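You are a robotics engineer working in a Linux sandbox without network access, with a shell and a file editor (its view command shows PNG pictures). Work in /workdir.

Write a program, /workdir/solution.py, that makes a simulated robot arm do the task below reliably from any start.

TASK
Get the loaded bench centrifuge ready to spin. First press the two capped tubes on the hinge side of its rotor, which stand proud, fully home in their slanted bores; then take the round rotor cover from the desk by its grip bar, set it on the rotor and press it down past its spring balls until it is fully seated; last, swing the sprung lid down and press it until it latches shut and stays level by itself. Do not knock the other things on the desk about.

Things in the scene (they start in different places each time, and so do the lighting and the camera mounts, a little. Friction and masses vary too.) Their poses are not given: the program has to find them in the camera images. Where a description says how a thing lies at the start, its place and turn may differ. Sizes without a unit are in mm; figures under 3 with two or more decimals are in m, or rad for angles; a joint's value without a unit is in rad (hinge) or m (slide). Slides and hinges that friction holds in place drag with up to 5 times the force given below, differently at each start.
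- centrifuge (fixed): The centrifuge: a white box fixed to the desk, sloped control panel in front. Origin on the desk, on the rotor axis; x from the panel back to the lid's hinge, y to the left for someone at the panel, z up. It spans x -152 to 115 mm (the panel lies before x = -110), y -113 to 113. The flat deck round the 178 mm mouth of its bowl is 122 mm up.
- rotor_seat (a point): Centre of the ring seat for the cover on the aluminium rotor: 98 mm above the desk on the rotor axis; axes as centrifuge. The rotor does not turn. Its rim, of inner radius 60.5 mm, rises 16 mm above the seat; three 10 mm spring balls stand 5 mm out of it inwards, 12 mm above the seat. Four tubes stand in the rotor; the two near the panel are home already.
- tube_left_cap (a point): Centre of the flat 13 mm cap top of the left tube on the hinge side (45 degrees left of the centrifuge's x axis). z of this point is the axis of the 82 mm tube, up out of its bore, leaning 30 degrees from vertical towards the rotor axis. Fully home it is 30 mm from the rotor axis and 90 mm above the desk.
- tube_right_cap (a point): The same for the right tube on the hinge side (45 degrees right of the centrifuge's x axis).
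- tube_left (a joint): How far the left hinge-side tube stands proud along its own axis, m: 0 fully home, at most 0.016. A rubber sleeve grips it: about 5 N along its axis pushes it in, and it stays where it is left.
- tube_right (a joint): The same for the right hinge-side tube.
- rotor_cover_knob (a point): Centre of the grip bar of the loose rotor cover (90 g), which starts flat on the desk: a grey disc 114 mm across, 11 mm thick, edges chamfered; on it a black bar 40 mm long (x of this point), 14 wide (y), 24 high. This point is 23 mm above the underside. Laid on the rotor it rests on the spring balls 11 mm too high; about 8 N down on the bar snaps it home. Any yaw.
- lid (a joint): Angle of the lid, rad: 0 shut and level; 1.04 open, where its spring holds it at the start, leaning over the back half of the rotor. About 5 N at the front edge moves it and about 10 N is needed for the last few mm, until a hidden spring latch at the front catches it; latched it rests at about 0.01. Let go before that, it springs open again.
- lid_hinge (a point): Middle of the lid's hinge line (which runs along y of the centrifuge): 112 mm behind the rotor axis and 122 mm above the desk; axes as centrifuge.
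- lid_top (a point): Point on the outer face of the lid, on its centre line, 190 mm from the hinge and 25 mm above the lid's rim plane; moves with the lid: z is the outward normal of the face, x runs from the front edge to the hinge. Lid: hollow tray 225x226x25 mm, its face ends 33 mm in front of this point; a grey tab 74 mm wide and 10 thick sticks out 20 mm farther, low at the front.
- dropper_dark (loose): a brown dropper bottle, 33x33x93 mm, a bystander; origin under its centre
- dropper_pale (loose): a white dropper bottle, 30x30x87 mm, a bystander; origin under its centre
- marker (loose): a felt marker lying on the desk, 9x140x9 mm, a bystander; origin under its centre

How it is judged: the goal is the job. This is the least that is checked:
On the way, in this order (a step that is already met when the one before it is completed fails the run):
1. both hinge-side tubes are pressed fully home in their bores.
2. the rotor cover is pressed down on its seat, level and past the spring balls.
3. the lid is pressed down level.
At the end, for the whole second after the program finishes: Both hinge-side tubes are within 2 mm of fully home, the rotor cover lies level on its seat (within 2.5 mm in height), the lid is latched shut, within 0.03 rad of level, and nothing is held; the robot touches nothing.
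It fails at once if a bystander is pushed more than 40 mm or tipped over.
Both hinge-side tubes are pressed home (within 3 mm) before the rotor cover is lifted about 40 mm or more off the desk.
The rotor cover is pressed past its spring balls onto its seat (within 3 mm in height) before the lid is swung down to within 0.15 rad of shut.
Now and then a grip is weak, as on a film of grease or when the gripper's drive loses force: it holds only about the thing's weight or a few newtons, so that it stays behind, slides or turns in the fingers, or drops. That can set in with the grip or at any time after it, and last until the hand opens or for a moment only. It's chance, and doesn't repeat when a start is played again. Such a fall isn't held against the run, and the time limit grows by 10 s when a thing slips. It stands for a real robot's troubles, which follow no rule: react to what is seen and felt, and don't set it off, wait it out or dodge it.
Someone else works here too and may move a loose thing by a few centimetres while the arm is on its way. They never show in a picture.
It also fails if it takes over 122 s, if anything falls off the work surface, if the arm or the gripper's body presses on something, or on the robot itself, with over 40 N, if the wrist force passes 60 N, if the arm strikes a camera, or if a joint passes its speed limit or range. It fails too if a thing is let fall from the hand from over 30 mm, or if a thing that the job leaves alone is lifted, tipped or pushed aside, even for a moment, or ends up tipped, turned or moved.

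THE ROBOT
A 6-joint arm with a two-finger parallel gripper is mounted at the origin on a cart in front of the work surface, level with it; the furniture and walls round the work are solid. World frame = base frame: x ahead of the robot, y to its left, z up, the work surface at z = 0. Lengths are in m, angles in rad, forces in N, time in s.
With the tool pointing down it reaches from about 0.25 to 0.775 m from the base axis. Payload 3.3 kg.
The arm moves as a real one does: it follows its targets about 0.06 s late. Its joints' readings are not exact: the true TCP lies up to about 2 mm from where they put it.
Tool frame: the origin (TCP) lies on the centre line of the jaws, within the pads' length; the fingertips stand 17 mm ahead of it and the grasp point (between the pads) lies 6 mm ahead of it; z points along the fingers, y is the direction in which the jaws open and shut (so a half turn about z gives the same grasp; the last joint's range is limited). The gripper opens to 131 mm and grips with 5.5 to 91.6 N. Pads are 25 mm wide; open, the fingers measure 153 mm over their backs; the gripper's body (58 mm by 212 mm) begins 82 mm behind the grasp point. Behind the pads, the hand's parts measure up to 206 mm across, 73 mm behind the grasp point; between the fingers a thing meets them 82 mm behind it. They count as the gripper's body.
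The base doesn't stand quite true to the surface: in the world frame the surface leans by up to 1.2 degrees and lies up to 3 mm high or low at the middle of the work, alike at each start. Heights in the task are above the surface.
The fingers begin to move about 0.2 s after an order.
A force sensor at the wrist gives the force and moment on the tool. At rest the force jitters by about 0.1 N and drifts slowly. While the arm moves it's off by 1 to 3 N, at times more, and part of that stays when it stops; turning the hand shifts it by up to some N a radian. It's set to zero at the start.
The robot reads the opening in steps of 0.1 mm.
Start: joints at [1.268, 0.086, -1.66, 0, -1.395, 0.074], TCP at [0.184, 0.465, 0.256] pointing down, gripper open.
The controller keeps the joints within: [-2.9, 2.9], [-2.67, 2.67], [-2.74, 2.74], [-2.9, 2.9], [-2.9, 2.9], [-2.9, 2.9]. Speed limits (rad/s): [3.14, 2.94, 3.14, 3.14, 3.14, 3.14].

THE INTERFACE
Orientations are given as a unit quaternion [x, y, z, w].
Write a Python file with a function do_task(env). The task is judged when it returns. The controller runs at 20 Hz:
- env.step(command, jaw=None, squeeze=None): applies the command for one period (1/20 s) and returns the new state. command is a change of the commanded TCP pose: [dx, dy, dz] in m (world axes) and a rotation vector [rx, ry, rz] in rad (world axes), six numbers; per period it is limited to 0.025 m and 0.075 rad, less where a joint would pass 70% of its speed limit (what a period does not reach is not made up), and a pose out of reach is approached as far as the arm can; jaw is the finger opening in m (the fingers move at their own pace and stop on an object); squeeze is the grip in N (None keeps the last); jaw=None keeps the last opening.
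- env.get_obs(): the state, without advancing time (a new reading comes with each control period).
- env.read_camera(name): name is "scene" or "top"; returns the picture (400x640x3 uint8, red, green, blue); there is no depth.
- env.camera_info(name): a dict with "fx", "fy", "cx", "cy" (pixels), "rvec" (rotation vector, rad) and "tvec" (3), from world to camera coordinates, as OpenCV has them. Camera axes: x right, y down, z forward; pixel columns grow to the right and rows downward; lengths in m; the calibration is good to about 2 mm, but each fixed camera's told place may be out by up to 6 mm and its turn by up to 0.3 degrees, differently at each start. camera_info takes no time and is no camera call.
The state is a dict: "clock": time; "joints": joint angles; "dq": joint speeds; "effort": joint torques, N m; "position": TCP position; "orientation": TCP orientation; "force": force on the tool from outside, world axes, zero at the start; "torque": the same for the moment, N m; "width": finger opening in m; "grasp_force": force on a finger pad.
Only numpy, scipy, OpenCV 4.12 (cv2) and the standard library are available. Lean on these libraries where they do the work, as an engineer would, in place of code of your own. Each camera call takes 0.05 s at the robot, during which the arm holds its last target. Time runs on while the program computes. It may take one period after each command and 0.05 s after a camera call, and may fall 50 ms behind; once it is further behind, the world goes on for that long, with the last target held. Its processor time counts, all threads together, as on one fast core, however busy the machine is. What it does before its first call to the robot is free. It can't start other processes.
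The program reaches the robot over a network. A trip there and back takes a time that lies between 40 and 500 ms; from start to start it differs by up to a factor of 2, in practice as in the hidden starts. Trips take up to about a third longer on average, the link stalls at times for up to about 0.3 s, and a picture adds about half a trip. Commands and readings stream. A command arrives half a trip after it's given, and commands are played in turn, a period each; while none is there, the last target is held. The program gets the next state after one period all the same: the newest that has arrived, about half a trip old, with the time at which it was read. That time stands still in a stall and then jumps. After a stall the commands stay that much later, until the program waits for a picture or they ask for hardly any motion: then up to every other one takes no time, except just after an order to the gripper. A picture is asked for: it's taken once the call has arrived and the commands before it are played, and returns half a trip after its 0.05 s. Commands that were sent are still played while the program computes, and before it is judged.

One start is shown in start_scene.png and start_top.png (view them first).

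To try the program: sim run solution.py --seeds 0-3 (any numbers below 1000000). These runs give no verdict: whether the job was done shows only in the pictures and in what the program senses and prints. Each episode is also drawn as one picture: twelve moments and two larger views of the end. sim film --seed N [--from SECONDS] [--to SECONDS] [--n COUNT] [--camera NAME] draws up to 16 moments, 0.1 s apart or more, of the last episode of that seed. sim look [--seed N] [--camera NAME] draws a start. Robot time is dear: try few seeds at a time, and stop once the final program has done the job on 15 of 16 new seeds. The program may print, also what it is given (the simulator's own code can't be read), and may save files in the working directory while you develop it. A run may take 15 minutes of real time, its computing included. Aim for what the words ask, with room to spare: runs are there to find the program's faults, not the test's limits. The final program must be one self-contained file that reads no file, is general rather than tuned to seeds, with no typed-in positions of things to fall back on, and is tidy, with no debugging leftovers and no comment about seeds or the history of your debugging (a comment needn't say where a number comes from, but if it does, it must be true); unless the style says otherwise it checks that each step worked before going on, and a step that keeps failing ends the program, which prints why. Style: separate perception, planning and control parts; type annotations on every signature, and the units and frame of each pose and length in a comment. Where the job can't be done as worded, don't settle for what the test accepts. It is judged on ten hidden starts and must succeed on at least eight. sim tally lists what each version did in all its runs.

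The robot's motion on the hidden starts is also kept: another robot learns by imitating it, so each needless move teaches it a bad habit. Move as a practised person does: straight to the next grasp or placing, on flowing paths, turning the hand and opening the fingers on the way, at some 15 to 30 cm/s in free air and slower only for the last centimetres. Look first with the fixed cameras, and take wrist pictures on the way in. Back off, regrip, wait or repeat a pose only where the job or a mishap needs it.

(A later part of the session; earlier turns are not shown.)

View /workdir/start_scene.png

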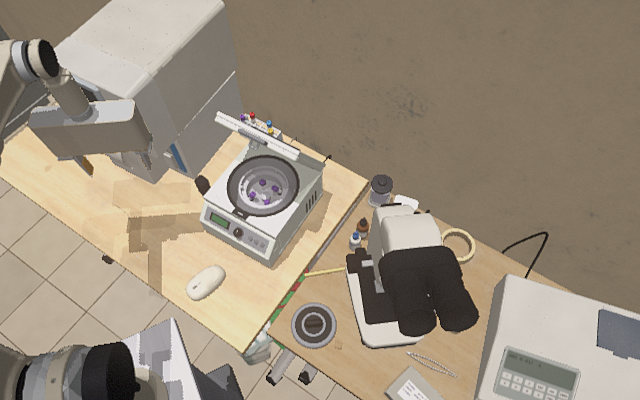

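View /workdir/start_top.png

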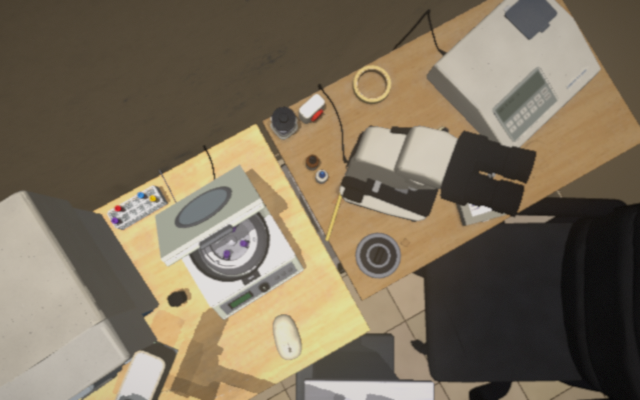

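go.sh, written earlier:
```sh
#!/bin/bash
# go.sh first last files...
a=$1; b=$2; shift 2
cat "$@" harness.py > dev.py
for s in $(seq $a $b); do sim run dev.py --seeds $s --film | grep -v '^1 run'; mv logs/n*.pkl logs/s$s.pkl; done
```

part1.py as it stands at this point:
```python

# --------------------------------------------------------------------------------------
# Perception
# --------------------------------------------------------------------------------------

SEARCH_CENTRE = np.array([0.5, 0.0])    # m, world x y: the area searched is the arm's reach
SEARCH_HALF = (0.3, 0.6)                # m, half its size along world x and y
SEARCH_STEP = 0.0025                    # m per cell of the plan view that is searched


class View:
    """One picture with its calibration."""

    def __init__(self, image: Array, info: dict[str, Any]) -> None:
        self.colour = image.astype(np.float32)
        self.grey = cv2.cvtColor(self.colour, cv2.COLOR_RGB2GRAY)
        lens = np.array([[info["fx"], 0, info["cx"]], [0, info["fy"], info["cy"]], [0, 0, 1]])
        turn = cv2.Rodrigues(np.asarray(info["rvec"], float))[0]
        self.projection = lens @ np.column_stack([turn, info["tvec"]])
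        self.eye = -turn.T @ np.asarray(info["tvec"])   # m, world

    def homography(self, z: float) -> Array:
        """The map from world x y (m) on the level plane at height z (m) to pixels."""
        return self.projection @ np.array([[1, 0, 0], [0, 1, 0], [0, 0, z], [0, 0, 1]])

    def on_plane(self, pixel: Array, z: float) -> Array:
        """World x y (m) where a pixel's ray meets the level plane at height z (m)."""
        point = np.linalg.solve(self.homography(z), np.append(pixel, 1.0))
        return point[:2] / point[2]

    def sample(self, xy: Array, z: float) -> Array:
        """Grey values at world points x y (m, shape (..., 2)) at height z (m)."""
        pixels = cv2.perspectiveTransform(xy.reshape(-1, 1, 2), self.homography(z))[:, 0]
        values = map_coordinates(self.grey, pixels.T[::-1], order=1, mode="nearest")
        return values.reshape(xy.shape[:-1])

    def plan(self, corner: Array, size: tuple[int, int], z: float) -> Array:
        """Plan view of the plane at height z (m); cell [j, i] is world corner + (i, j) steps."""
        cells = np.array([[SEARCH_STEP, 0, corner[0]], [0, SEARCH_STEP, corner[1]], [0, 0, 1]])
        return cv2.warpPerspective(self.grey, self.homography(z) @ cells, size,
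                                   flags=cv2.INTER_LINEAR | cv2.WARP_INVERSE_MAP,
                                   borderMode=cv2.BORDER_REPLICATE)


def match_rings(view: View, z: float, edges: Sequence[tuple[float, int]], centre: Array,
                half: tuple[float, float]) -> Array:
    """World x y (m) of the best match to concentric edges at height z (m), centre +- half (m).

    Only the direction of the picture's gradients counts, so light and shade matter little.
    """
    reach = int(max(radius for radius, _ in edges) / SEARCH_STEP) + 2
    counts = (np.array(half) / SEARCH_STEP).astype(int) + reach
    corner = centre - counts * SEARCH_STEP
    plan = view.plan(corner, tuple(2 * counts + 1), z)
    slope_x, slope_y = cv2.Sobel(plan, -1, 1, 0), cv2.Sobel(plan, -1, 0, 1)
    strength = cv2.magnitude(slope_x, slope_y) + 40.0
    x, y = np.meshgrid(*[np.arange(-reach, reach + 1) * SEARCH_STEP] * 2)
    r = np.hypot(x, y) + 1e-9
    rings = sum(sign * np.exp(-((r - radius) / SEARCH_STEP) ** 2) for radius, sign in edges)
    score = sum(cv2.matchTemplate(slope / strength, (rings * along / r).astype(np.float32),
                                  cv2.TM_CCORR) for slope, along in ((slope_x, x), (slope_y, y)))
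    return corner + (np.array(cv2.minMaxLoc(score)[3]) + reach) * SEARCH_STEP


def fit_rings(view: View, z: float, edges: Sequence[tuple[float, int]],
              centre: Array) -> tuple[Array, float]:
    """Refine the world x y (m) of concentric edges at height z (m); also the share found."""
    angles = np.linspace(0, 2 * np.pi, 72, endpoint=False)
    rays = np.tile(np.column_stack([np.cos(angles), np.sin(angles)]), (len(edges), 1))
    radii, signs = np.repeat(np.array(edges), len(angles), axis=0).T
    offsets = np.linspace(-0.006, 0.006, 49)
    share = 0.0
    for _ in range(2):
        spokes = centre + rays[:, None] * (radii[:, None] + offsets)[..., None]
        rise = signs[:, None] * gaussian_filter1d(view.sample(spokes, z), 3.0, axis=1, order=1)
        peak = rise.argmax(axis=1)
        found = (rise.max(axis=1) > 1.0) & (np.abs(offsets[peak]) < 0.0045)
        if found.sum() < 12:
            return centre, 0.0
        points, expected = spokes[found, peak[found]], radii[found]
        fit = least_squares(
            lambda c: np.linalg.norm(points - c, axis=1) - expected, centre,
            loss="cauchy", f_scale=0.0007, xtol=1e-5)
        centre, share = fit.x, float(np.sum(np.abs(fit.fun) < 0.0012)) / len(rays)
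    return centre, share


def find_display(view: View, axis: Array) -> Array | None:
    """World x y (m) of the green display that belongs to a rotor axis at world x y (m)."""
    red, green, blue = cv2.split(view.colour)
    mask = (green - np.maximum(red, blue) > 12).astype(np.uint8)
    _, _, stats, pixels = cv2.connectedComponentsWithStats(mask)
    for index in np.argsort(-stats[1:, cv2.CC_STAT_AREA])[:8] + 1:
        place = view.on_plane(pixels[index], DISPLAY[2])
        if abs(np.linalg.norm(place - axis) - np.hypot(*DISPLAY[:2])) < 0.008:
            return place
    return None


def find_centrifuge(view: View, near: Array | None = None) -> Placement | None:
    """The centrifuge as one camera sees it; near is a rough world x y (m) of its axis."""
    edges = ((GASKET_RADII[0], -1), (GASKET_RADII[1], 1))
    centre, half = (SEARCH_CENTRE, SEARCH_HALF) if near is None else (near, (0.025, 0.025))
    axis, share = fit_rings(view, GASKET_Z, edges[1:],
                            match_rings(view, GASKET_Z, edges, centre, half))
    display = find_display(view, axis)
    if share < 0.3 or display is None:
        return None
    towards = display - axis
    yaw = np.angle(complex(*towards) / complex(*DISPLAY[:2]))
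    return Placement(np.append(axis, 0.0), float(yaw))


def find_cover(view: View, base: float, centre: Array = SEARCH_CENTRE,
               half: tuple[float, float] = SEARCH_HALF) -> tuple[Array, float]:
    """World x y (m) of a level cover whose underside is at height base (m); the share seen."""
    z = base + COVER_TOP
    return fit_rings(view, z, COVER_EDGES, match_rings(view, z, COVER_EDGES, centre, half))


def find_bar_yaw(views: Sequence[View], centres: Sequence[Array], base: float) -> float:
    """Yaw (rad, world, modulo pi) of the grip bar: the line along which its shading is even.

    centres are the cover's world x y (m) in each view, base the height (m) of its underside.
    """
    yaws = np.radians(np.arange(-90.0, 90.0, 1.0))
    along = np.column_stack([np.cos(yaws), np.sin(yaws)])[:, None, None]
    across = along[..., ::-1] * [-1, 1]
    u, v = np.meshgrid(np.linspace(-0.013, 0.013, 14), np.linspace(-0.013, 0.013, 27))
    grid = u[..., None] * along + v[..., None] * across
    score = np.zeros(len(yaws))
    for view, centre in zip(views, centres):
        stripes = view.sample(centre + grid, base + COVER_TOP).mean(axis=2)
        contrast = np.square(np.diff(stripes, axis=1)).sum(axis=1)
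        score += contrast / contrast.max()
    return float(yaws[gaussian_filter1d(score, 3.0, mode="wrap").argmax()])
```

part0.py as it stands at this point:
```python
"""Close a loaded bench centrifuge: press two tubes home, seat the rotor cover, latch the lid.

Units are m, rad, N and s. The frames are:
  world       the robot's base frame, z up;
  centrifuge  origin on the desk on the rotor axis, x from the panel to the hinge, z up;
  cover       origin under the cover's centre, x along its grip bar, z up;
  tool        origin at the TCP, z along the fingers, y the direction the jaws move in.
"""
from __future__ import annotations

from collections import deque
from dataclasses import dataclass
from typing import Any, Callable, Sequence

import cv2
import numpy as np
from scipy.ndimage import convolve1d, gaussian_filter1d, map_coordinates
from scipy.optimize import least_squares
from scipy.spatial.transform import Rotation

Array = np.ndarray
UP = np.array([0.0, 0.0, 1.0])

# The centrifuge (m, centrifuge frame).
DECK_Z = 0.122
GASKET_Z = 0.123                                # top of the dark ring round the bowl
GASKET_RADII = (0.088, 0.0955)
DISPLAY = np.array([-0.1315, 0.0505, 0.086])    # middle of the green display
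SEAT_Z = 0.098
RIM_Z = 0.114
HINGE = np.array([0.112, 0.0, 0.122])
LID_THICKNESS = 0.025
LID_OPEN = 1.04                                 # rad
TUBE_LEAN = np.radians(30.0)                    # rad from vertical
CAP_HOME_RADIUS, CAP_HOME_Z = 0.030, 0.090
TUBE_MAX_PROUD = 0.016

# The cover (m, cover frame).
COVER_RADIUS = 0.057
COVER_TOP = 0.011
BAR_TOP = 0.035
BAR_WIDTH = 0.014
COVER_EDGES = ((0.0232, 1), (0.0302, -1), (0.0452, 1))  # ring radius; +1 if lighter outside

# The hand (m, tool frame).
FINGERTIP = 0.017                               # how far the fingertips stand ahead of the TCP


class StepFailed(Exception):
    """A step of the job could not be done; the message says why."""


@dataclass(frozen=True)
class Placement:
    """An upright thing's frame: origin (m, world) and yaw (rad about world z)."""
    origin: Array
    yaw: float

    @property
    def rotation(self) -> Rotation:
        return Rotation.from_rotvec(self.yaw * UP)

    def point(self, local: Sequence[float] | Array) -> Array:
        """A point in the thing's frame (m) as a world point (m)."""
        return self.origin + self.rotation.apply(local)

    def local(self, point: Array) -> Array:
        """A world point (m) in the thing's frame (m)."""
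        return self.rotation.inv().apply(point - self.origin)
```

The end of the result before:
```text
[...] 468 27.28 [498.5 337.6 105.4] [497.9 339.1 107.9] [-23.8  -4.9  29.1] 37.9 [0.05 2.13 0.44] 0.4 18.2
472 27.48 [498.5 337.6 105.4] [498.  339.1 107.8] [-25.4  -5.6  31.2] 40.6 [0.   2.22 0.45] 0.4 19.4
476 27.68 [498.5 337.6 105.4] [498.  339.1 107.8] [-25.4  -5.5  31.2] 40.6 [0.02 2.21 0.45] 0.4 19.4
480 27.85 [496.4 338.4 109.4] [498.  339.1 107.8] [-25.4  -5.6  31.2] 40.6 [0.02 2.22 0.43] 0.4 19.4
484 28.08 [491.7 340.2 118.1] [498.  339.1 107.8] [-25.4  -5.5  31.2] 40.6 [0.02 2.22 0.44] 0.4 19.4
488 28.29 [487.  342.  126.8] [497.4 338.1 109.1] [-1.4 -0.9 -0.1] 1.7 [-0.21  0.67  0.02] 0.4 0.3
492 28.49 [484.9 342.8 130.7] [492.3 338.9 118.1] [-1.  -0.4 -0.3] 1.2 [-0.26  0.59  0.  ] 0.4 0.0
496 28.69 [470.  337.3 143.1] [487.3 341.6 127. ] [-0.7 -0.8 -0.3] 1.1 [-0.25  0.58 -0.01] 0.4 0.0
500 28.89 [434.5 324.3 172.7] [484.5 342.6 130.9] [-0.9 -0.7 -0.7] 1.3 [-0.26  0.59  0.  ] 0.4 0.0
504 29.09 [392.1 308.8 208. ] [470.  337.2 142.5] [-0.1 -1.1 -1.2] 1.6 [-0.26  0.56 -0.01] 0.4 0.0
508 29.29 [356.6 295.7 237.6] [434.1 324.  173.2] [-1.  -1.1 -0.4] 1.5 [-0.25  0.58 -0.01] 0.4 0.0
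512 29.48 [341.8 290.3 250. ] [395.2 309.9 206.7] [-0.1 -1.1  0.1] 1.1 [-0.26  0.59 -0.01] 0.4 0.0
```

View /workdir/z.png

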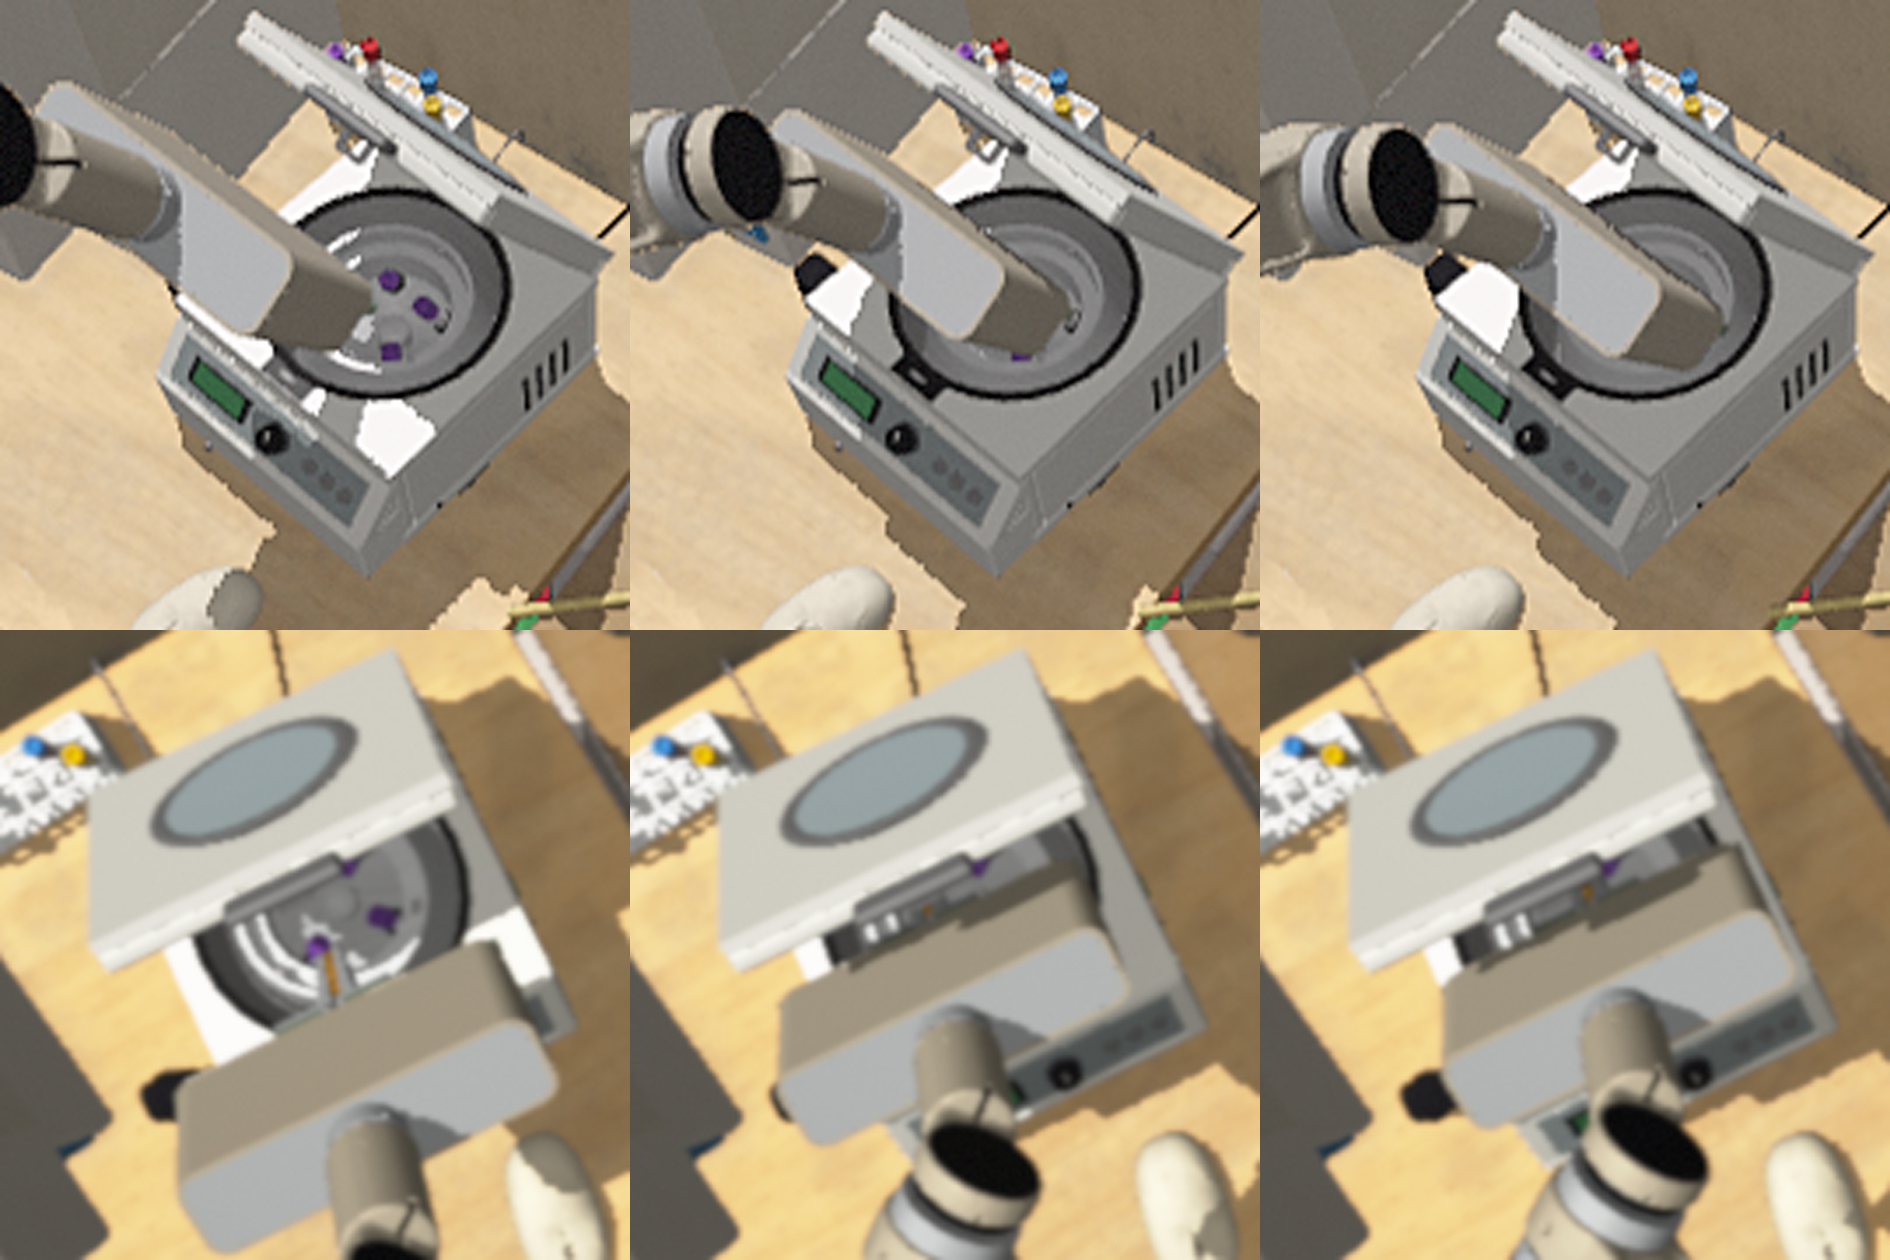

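```bash
cd /workdir; python3 - <<'E'
s=open('part1.py').read()
s=s.replace('''    """One picture with its calibration."""

    def __init__(self, image: Array, info: dict[str, Any]) -> None:
''','''    """One picture with its calibration; shift (m, world) is where it sees things too far."""

    def __init__(self, image: Array, info: dict[str, Any], shift: Array) -> None:
''')
s=s.replace('''        self.projection = lens @ np.column_stack([turn, info["tvec"]])
        self.eye = -turn.T @ np.asarray(info["tvec"])   # m, world
''','''        offset = np.asarray(info["tvec"]) + turn @ shift
        self.projection = lens @ np.column_stack([turn, offset])
        self.eye = -turn.T @ offset     # m, world
''')
s+='''
def triangulate(views: Sequence[View], points: Sequence[Array]) -> Array:
    """The world point (m) nearest to the rays from each camera through its world point (m)."""
    rays = [point - view.eye for view, point in zip(views, points)]
    across = [np.eye(3) - np.outer(ray, ray) / (ray @ ray) for ray in rays]
    return np.linalg.solve(sum(across), sum(a @ point for a, point in zip(across, points)))


class Cameras:
    """The two fixed cameras, brought to agree on where the centrifuge is."""

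    def __init__(self, env: Any) -> None:
        self.env = env
        self.shifts = {"scene": np.zeros(3), "top": np.zeros(3)}    # m, world

    def view(self, name: str) -> View:
        return View(self.env.read_camera(name), self.env.camera_info(name), self.shifts[name])

    def survey(self) -> tuple[list[Placement], Placement]:
        """The centrifuge (both cameras' mean, then each camera's own) and the cover."""
        for _ in range(ATTEMPTS):
            scene, top = self.view("scene"), self.view("top")
            first = find_centrifuge(scene)
            second = first and find_centrifuge(top, first.origin[:2])
            cover = second and find_cover_on_desk([scene, top])
            if cover:
                turn = np.angle(np.exp(1j * first.yaw) + np.exp(1j * second.yaw))
                mean = Placement((first.origin + second.origin) / 2, float(turn))
                self.shifts = {"scene": first.origin - mean.origin,
                               "top": second.origin - mean.origin}
                return [mean, first, second], cover
        raise StepFailed("the cameras do not show the centrifuge and its cover")

    def recheck_cover(self, cover: Placement) -> Placement | None:
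        """The cover again, from close by, in case it was moved; None if it is gone."""
        top, base = self.view("top"), cover.origin[2]
        centre, share = find_cover(top, base, cover.origin[:2], (0.09, 0.09))
        print("recheck", (centre - cover.origin[:2]) * 1e3, share, np.degrees([cover.yaw, find_bar_yaw([top], [centre], base)]))  #DBG
        if share < MIN_SHARE:
            return None
        if np.linalg.norm(centre - cover.origin[:2]) < 0.004:
            return cover
        return Placement(np.append(centre, base), find_bar_yaw([top], [centre], base))

    def cover_near(self, name: str, expected: Array) -> Array | None:
        """World point (m) of the cover's origin, close to and as high as the expected one."""
        centre, share = find_cover(self.view(name), expected[2], expected[:2], (0.03, 0.03))
        print("near", name, (centre - expected[:2]) * 1e3, share)  #DBG
        return np.append(centre, expected[2]) if share >= MIN_SHARE else None

    def search_cover(self) -> Placement:
        """The cover after a mishap: it may lie on the desk or on the centrifuge."""
        views = [self.view("top"), self.view("scene")]
        levels = np.linspace(0.0, DECK_Z, 4)
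        finds = [find_cover(views[0], level) for level in levels]
        best = int(np.argmax([share for _, share in finds]))
        origin = np.append(finds[best][0], levels[best])
        for reach in (0.08, 0.015):
            finds = [find_cover(view, origin[2], origin[:2], (reach, reach)) for view in views]
            tops = [np.append(centre, origin[2] + COVER_TOP) for centre, _ in finds]
            origin = triangulate(views, tops) - COVER_TOP * UP
        print("search", origin, [s for _, s in finds])  #DBG
        if min(share for _, share in finds) < MIN_SHARE:
            raise StepFailed("the rotor cover is nowhere to be seen with its grip bar up")
        return Placement(origin, find_bar_yaw(views, [origin[:2]] * 2, origin[2]))

'''
s=s.replace('''

def triangulate''','''

def find_cover_on_desk(views: Sequence[View]) -> Placement | None:
    """The cover lying on the desk, as the mean of what the views show."""
    centres, shares = zip(*(find_cover(view, 0.0) for view in views))
    if min(shares) < MIN_SHARE or np.ptp(centres, axis=0).max() > 0.03:
        return None
    return Placement(np.append(np.mean(centres, axis=0), 0.0), find_bar_yaw(views, centres, 0.0))


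def triangulate''')
s=s.replace('''that is searched

''','''that is searched
MIN_SHARE = 0.25                        # of the cover's ring edges, for it to count as seen

''',1)
open('part1.py','w').write(s)
s=open('part0.py').read()
s=s.replace('''UP = np.array([0.0, 0.0, 1.0])
''','''UP = np.array([0.0, 0.0, 1.0])
ATTEMPTS = 3                                    # tries at a step before giving up
''').replace('''DECK_Z = 0.122
''','''FOOTPRINT = np.array([[-0.152, -0.113], [0.115, 0.113]])    # least and greatest x y
DECK_Z = 0.122
''').replace('''ahead of the TCP
''','''ahead of the TCP
PAD_HALF_WIDTH = 0.0125
''')
open('part0.py','w').write(s)
E
cat > part2.py <<'E'

# --------------------------------------------------------------------------------------
# Planning
# --------------------------------------------------------------------------------------

TILT = np.radians(30.0)     # rad: leans the hand back, parallel to the open lid
FAST, BRISK, SLOW = 0.26, 0.13, 0.04    # m/s: in free air, near things, into a contact
TURN_RATE = 1.0             # rad/s
TUBE_TOUCH = 0.003          # m: the fingertips meet a slanted cap's edge this much early
HEIGHT_DOUBT = 0.007        # m: a stop may come this much early, so the force guides from there
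GRIP_HEIGHT = 0.030         # m: fingertips' middle above the cover's underside, plus their drop
CARRY_Z = 0.150             # m, world: the cover's underside while it crosses the deck
LID_PUSH_RADIUS = 0.200     # m from the hinge, along the lid


@dataclass(frozen=True)
class Waypoint:
    """A pose of the hand and the speed (m/s) at which to go there.

    tip is the middle of the fingertips (m, world). The jaws move level; yaw (rad, world) is
    the heading across them, and the fingers point tilt (rad) from straight down towards it.
    """
    tip: Array
    yaw: float
    tilt: float
    speed: float = FAST

    @property
    def rotation(self) -> Rotation:
        return Rotation.from_euler("ZYX", [self.yaw, -self.tilt, np.pi])

    @property
    def tcp(self) -> Array:
        """The TCP (m, world)."""
        return self.tip - self.rotation.apply(FINGERTIP * UP)

    def moved(self, offset: Array, speed: float) -> Waypoint:
        """The same pose shifted by an offset (m, world)."""
        return Waypoint(self.tip + offset, self.yaw, self.tilt, speed)

    def backed(self, distance: float, speed: float) -> Waypoint:
        """The same pose drawn back along the fingers by a distance (m)."""
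        return self.moved(self.rotation.apply(-distance * UP), speed)


def smooth_path(start: Waypoint, route: Sequence[Waypoint]) -> list[Waypoint]:
    """One pose per control period along a route, with rounded corners and soft ends."""
    knots = np.array([[*point.tip, point.yaw, point.tilt] for point in (start, *route)])
    legs = np.diff(knots, axis=0)
    durations = np.maximum(np.linalg.norm(legs[:, :3], axis=1) / [p.speed for p in route],
                           np.linalg.norm(legs[:, 3:], axis=1) / TURN_RATE)
    times = np.append(0.0, np.cumsum(durations))
    window = np.hanning(11)[1:-1]
    margin = len(window) // 2
    ticks = np.arange(1 - margin, np.ceil(times[-1] / PERIOD) + margin + 1) * PERIOD
    samples = np.column_stack([np.interp(ticks, times, column) for column in knots.T])
    samples = convolve1d(samples, window / window.sum(), axis=0, mode="nearest")
    return [Waypoint(row[:3], row[3], row[4]) for row in samples]


def tube_axis(centrifuge: Placement, side: int) -> Array:
    """Unit vector (world) up out of a hinge-side bore; side is +1 left, -1 right."""
    inward = -np.array([1.0, side, 0.0]) / np.sqrt(2)
    return centrifuge.rotation.apply(np.sin(TUBE_LEAN) * inward + np.cos(TUBE_LEAN) * UP)


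def over_tube(centrifuge: Placement, side: int, proud: float, speed: float) -> Waypoint:
    """The hand as it touches the cap of a tube that stands proud (m)."""
    reach = CAP_HOME_RADIUS / np.sqrt(2)
    home = centrifuge.point([reach, side * reach, CAP_HOME_Z])
    tip = home + (proud + TUBE_TOUCH) * tube_axis(centrifuge, side)
    return Waypoint(tip, centrifuge.yaw, TILT, speed)


def above_bowl(centrifuge: Placement, speed: float) -> Waypoint:
    """The hand in front of the open lid, from where it goes straight into the rotor."""
    return Waypoint(centrifuge.point([-0.030, 0.0, 0.175]), centrifuge.yaw, TILT, speed)


def gate(centrifuge: Placement, point: Array, margin: float, z: float) -> Array:
    """Where the way from the rotor to a world point (m) is a margin (m) clear of the box.

    The result is a world point (m) at height z (m); it is never beyond the given point.
    """
    way = centrifuge.local(point)[:2]
    walls = np.where(way < 0, FOOTPRINT[0] - margin, FOOTPRINT[1] + margin)
    return centrifuge.point([*way / max(1.0, *(way / walls)), z])


def grasp_pose(cover: Placement, speed: float) -> Waypoint:
    """The hand round the grip bar, leaning back along it towards the robot."""
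    outward = np.arctan2(cover.origin[1], cover.origin[0])
    yaw = outward + (cover.yaw - outward + np.pi / 2) % np.pi - np.pi / 2
    tip = Placement(cover.origin, yaw).point(GRIP)
    return Waypoint(tip, yaw, TILT, speed)


def holding(centrifuge: Placement, cover_origin: Array, speed: float) -> Waypoint:
    """The hand, square to the centrifuge, with the cover's origin at a world point (m)."""
    return Waypoint(cover_origin + centrifuge.rotation.apply(GRIP), centrifuge.yaw, TILT, speed)


def on_lid(centrifuge: Placement, angle: float, speed: float) -> Waypoint:
    """The upright hand with its fingertips' near edge on the lid at an angle (rad)."""
    edge = HINGE + Rotation.from_euler("y", angle).apply([-LID_PUSH_RADIUS, 0.0, LID_THICKNESS])
    return Waypoint(centrifuge.point(edge + [PAD_HALF_WIDTH, 0, 0]), centrifuge.yaw, 0.0, speed)


def before_lid(centrifuge: Placement) -> Waypoint:
    """The hand level with the open lid's tab and in front of it, clear of the scene camera."""
    return Waypoint(centrifuge.point([-0.065, 0.0, 0.335]), centrifuge.yaw, TILT / 2)


def lid_swing(centrifuge: Placement) -> list[Waypoint]:
    """Over the open lid's edge, onto its face, and round the hinge until it is nearly shut."""
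    over = [Waypoint(centrifuge.point([x, 0.0, 0.362]), centrifuge.yaw, tilt)
            for x, tilt in ((-0.030, TILT / 4), (0.045, 0.0))]
    last = (HEIGHT_DOUBT + 0.004) / LID_PUSH_RADIUS
    angles = np.linspace(LID_OPEN - 0.08, last + 0.08, 10)
    return [*over, on_lid(centrifuge, LID_OPEN + 0.10, BRISK),
            on_lid(centrifuge, angles[0], 2 * SLOW),
            *(on_lid(centrifuge, angle, 0.17) for angle in angles[1:]),
            on_lid(centrifuge, last, SLOW)]


# --------------------------------------------------------------------------------------
# Control
# --------------------------------------------------------------------------------------

STIFFNESS = 12000.0         # N/m: the arm against a hard stop
DELAY = 10                  # control periods until a command shows in the readings
OVERSHOOT = 8.0             # N by which a press may pass the force it is after


class Arm:
    """Streams poses to the robot and keeps its readings."""

    def __init__(self, env: Any) -> None:
        self.env = env
        self.state = env.get_obs()
        self.forces: deque[Array] = deque([self.state["force"]], maxlen=40)     # N, world
        self.zero = np.zeros(3)     # N, world: the force reading without contact
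        heading = Rotation.from_quat(self.state["orientation"]).apply([1.0, 0.0, 0.0])
        self.target = Waypoint(self.tip, float(np.arctan2(heading[1], heading[0])),
                               float(np.arcsin(heading[2])))
        self.jaw: float | None = None       # m
        self.squeeze: float | None = None   # N

    @property
    def tip(self) -> Array:
        """The measured middle of the fingertips (m, world)."""
        fingers = Rotation.from_quat(self.state["orientation"]).apply(FINGERTIP * UP)
        return self.state["position"] + fingers

    @property
    def force(self) -> Array:
        """The contact force on the hand (N, world)."""
        return self.state["force"] - self.zero

    def refresh(self) -> None:
        """Take the newest reading, as is needed after a picture."""
        self.state = self.env.get_obs()
        self.forces.append(self.state["force"])

    def tare(self, periods_ago: int = 0) -> None:
        """Take the force that was read some periods ago, in free air, as zero."""
        self.zero = self.forces[max(0, len(self.forces) - 1 - periods_ago)]

    def step(self, pose: Waypoint) -> None:
        turn = (pose.rotation * self.target.rotation.inv()).as_rotvec()
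        command = np.concatenate([pose.tcp - self.target.tcp, turn])
        self.state = self.env.step(command, jaw=self.jaw, squeeze=self.squeeze)
        self.forces.append(self.state["force"])
        self.target = pose

    def glide(self, route: Sequence[Waypoint], watch: Callable[[], bool] = lambda: True) -> bool:
        """Flow through a route; if watch turns false, brake at once and return False."""
        for pose in smooth_path(self.target, route):
            stride = pose.tip - self.target.tip
            self.step(pose)
            if not watch():
                for share in (0.75, 0.5, 0.25):
                    self.step(self.target.moved(share * stride, SLOW))
                return False
        return True

    def wait(self, done: Callable[[], bool], seconds: float) -> bool:
        """Hold still until done, for at most some seconds."""
        for _ in range(round(seconds / PERIOD)):
            if done():
                return True
            self.step(self.target)
        return done()

    def press(self, direction: Array, force: float, travel: float, give: bool = False) -> bool:
        """Push along a unit direction (world) until a force (N) answers, within a travel (m).

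        Readings come late, so no more travel is ever under way than a hard stop could take.
        With give, the hand also yields to sideways force.
        """
        under_way: deque[float] = deque(maxlen=DELAY - 1)   # m per period
        clock, gone = -1.0, 0.0
        for _ in range(round(15.0 / PERIOD)):
            felt = -self.force @ direction
            if felt >= force or gone >= travel:
                return bool(felt >= force)
            shift = np.zeros(3)
            if self.state["clock"] > clock:
                clock = self.state["clock"]
                room = (force + OVERSHOOT - felt) / STIFFNESS
                under_way.append(float(np.clip(room - sum(under_way), 0.0, room / DELAY)))
                gone += under_way[-1]
                shift = under_way[-1] * direction
                if give:
                    shift += (self.force + felt * direction) / (STIFFNESS * DELAY)
            self.step(self.target.moved(shift, SLOW))
        return False


# --------------------------------------------------------------------------------------
# The job
# --------------------------------------------------------------------------------------

TUBE_FORCE, SEAT_FORCE, LATCH_FORCE = 30.0, 24.0, 22.0  # N, each above what resists on the way
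SQUEEZE = 35.0              # N
JAW_WIDE, JAW_FREE = 0.070, 0.036   # m: to go round the bar, and to let it go


def press_tubes(arm: Arm, estimates: Sequence[Placement]) -> None:
    """Press each hinge-side tube to its stop; a miss is tried again on the next estimate."""
    clear = TUBE_MAX_PROUD + HEIGHT_DOUBT + 0.002
    arm.jaw, arm.squeeze = 0.0, SQUEEZE
    lead_in = [above_bowl(estimates[0], FAST)]
    for side, name in ((1, "left"), (-1, "right")):
        for centrifuge in estimates:
            axis = tube_axis(centrifuge, side)
            arm.glide([*lead_in, over_tube(centrifuge, side, clear, BRISK),
                       over_tube(centrifuge, side, HEIGHT_DOUBT, SLOW)])
            if len(lead_in) == 1:
                arm.tare(periods_ago=12)
            stopped = arm.press(-axis, TUBE_FORCE, 2 * HEIGHT_DOUBT + 0.004)
            proud = (arm.tip - over_tube(centrifuge, side, 0.0, SLOW).tip) @ axis
            print("tube", name, stopped, proud * 1e3, arm.state["clock"])  #DBG
            lead_in = [over_tube(centrifuge, side, clear, 2 * SLOW),
                       over_tube(centrifuge, 0, clear + 0.008, BRISK)]
            if stopped and abs(proud) < HEIGHT_DOUBT:
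                break
        else:
            arm.glide(lead_in)
            raise StepFailed(f"the {name} tube does not come to a stop at its home depth")


def has_bar(arm: Arm) -> bool:
    """Whether the jaws stand as far apart as the grip bar is wide."""
    return bool(abs(arm.state["width"] - BAR_WIDTH) < 0.004)


def pick_cover(arm: Arm, cameras: Cameras, centrifuge: Placement, cover: Placement,
               lead_in: Sequence[Waypoint]) -> bool:
    """Go to the cover, look whether it still lies there, and grip its bar."""
    hover = grasp_pose(cover, FAST).backed(0.055, FAST)
    route = list(lead_in)
    start = (route[-1] if route else arm.target).tip
    if cover.origin[2] < DECK_Z / 2 and np.linalg.norm((start - centrifuge.origin)[:2]) < 0.2:
        route.append(Waypoint(gate(centrifuge, hover.tip, 0.02, 0.17),
                              (centrifuge.yaw + hover.yaw) / 2, TILT))

    def open_once_clear() -> bool:
        if arm.target.tip[2] > DECK_Z + 0.02:
            arm.jaw = JAW_WIDE
        return True

    arm.glide([*route, hover], open_once_clear)
    seen = cameras.recheck_cover(cover)
    if seen is None:
        return False
    grasp = grasp_pose(seen, 2 * SLOW)
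    arm.glide([grasp.backed(0.030, BRISK), grasp])
    arm.jaw = 0.0
    return arm.wait(lambda: has_bar(arm) and arm.state["grasp_force"] > 1.0, 1.6)


def carry_cover(arm: Arm, cameras: Cameras, centrifuge: Placement) -> Array | None:
    """Bring the cover to the bowl; the offset (m, world) from the fingertips to its origin."""
    ready = holding(centrifuge, centrifuge.point([-0.050, 0.0, CARRY_Z]), FAST)
    lift = arm.target.moved(0.025 * UP, BRISK)
    edge = Waypoint(gate(centrifuge, lift.tip, COVER_RADIUS + 0.02, ready.tip[2]),
                    (lift.yaw + ready.yaw) / 2, TILT)
    if not arm.glide([lift, edge, ready], lambda: has_bar(arm)):
        return None
    origin = cameras.cover_near("top", centrifuge.point([-0.050, 0.0, CARRY_Z]))
    arm.refresh()
    return origin - arm.tip if origin is not None and has_bar(arm) else None


def seat_cover(arm: Arm, centrifuge: Placement, offset: Array) -> bool:
    """Lower the cover (at offset (m, world) from the fingertips) and press it onto its seat."""
    def cover_at(x: float, z: float, speed: float) -> Waypoint:
        return Waypoint(centrifuge.point([x, 0.0, z]) - offset, centrifuge.yaw, TILT, speed)

    arm.tare()
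    if not arm.glide([cover_at(-0.010, CARRY_Z - 0.004, BRISK), cover_at(0.0, RIM_Z + 0.020, BRISK),
                      cover_at(0.0, RIM_Z + 0.002, SLOW)], lambda: has_bar(arm)):
        return False
    stopped = arm.press(-UP, SEAT_FORCE, 0.035, give=True)
    print("seat", stopped, centrifuge.local(arm.tip + offset) * 1e3, arm.state["clock"])  #DBG
    return stopped


def fit_cover(arm: Arm, cameras: Cameras, centrifuge: Placement, cover: Placement) -> None:
    """Fetch the cover and seat it, picking it up again wherever a slip leaves it."""
    seat = centrifuge.point(SEAT_Z * UP)
    lead_in = [over_tube(centrifuge, -1, TUBE_MAX_PROUD, 2 * SLOW), above_bowl(centrifuge, FAST)]
    for _ in range(ATTEMPTS + 1):
        gripped = pick_cover(arm, cameras, centrifuge, cover, lead_in)
        print("grip", gripped, arm.state["width"], arm.state["clock"])  #DBG
        offset = carry_cover(arm, cameras, centrifuge) if gripped else None
        pressed = offset is not None and seat_cover(arm, centrifuge, offset)
        arm.jaw = JAW_FREE
        arm.wait(lambda: False, 0.25)
        if pressed:
            arm.glide([arm.target.backed(0.030, BRISK), before_lid(centrifuge)])
            seen = cameras.cover_near("scene", seat)
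            cameras.cover_near("top", seat)  #DBG
            if seen is not None and np.linalg.norm(seen - seat) < 0.004:
                return
        else:
            arm.glide([arm.target.backed(0.030, BRISK), arm.target.backed(0.12, FAST)])
        cover, lead_in = cameras.search_cover(), []
    raise StepFailed("the rotor cover could not be seated")


def latch_lid(arm: Arm, cameras: Cameras, centrifuge: Placement) -> None:
    """Swing the lid down, press it into its latch and feel whether it stays there."""
    arm.jaw = 0.0
    arm.refresh()
    arm.tare()
    arm.glide(lid_swing(centrifuge))
    for _ in range(ATTEMPTS):
        stopped = arm.press(-UP, LATCH_FORCE, 0.03)
        print("lid", stopped, (arm.tip - on_lid(centrifuge, 0, 0).tip) * 1e3, arm.state["clock"])  #DBG
        arm.glide([arm.target.moved(0.04 * UP, BRISK)])
        cameras.view("scene")
        cameras.view("top")
        return


def do_task(env: Any) -> None:
    """Press the tubes home, seat the rotor cover and latch the lid."""
    cameras = Cameras(env)
    try:
        estimates, cover = cameras.survey()
        print(estimates[0], cover)  #DBG
        arm = Arm(env)
        press_tubes(arm, estimates)
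        fit_cover(arm, cameras, estimates[0], cover)
        latch_lid(arm, cameras, estimates[0])
    except StepFailed as reason:
        print(f"Stopped: {reason}.")
    else:
        print("Done: tubes home, cover seated, lid latched.")
E
sed -i 's/^GRIP_HEIGHT.*/GRIP = np.array([0.0055, 0.0, 0.0205])  # m, cover frame: the fingertips as they hold the bar/' part2.py
sed -i 's/^ATTEMPTS = 3 .*/&\nPERIOD = 0.05                                   # s, of the controller/' part0.py
./go.sh 2 2 part0.py part1.py part2.py
```

```text
seed 2: ran (36.71 s, 0.05 s of it while the program computed)
  peaks (forces smoothed over 0.04 s; joint_speed as a share of its limit): {'wrist_N': 36.91, 'joint_speed': 0.48}; upsets: ['rotor_cover was moved 19 mm at 11.5 s']
  printed:
    Placement(origin=array([0.47863807, 0.35160353, 0.        ]), yaw=0.4213166397530482) Placement(origin=array([ 0.45742056, -0.05791091,  0.        ]), yaw=0.05235987755982989)
    tube left True 2.561112044767237 5.6083
    tube right True 0.5881291172883648 9.35
    recheck [16.22344921 -8.39621658] 0.9629629629629629 [3. 3.]
    grip True 0.013699 14.4583
    near top [0.32638181 5.18933995] 0.5231481481481481
    seat True [  0.80323815  -0.11707801 104.06318813] 22.8333
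    near scene [-0.33855178  0.70758634] 0.7453703703703703
    near top [-1.26384699 -0.2639212 ] 0.5879629629629629
    lid True [ 1.17391481  0.33351966 -0.81190247] 33.4917
    Done: tubes home, cover seated, lid latched.
seed 2 drawn, picture: /workdir/pics/film_18_2.png
```

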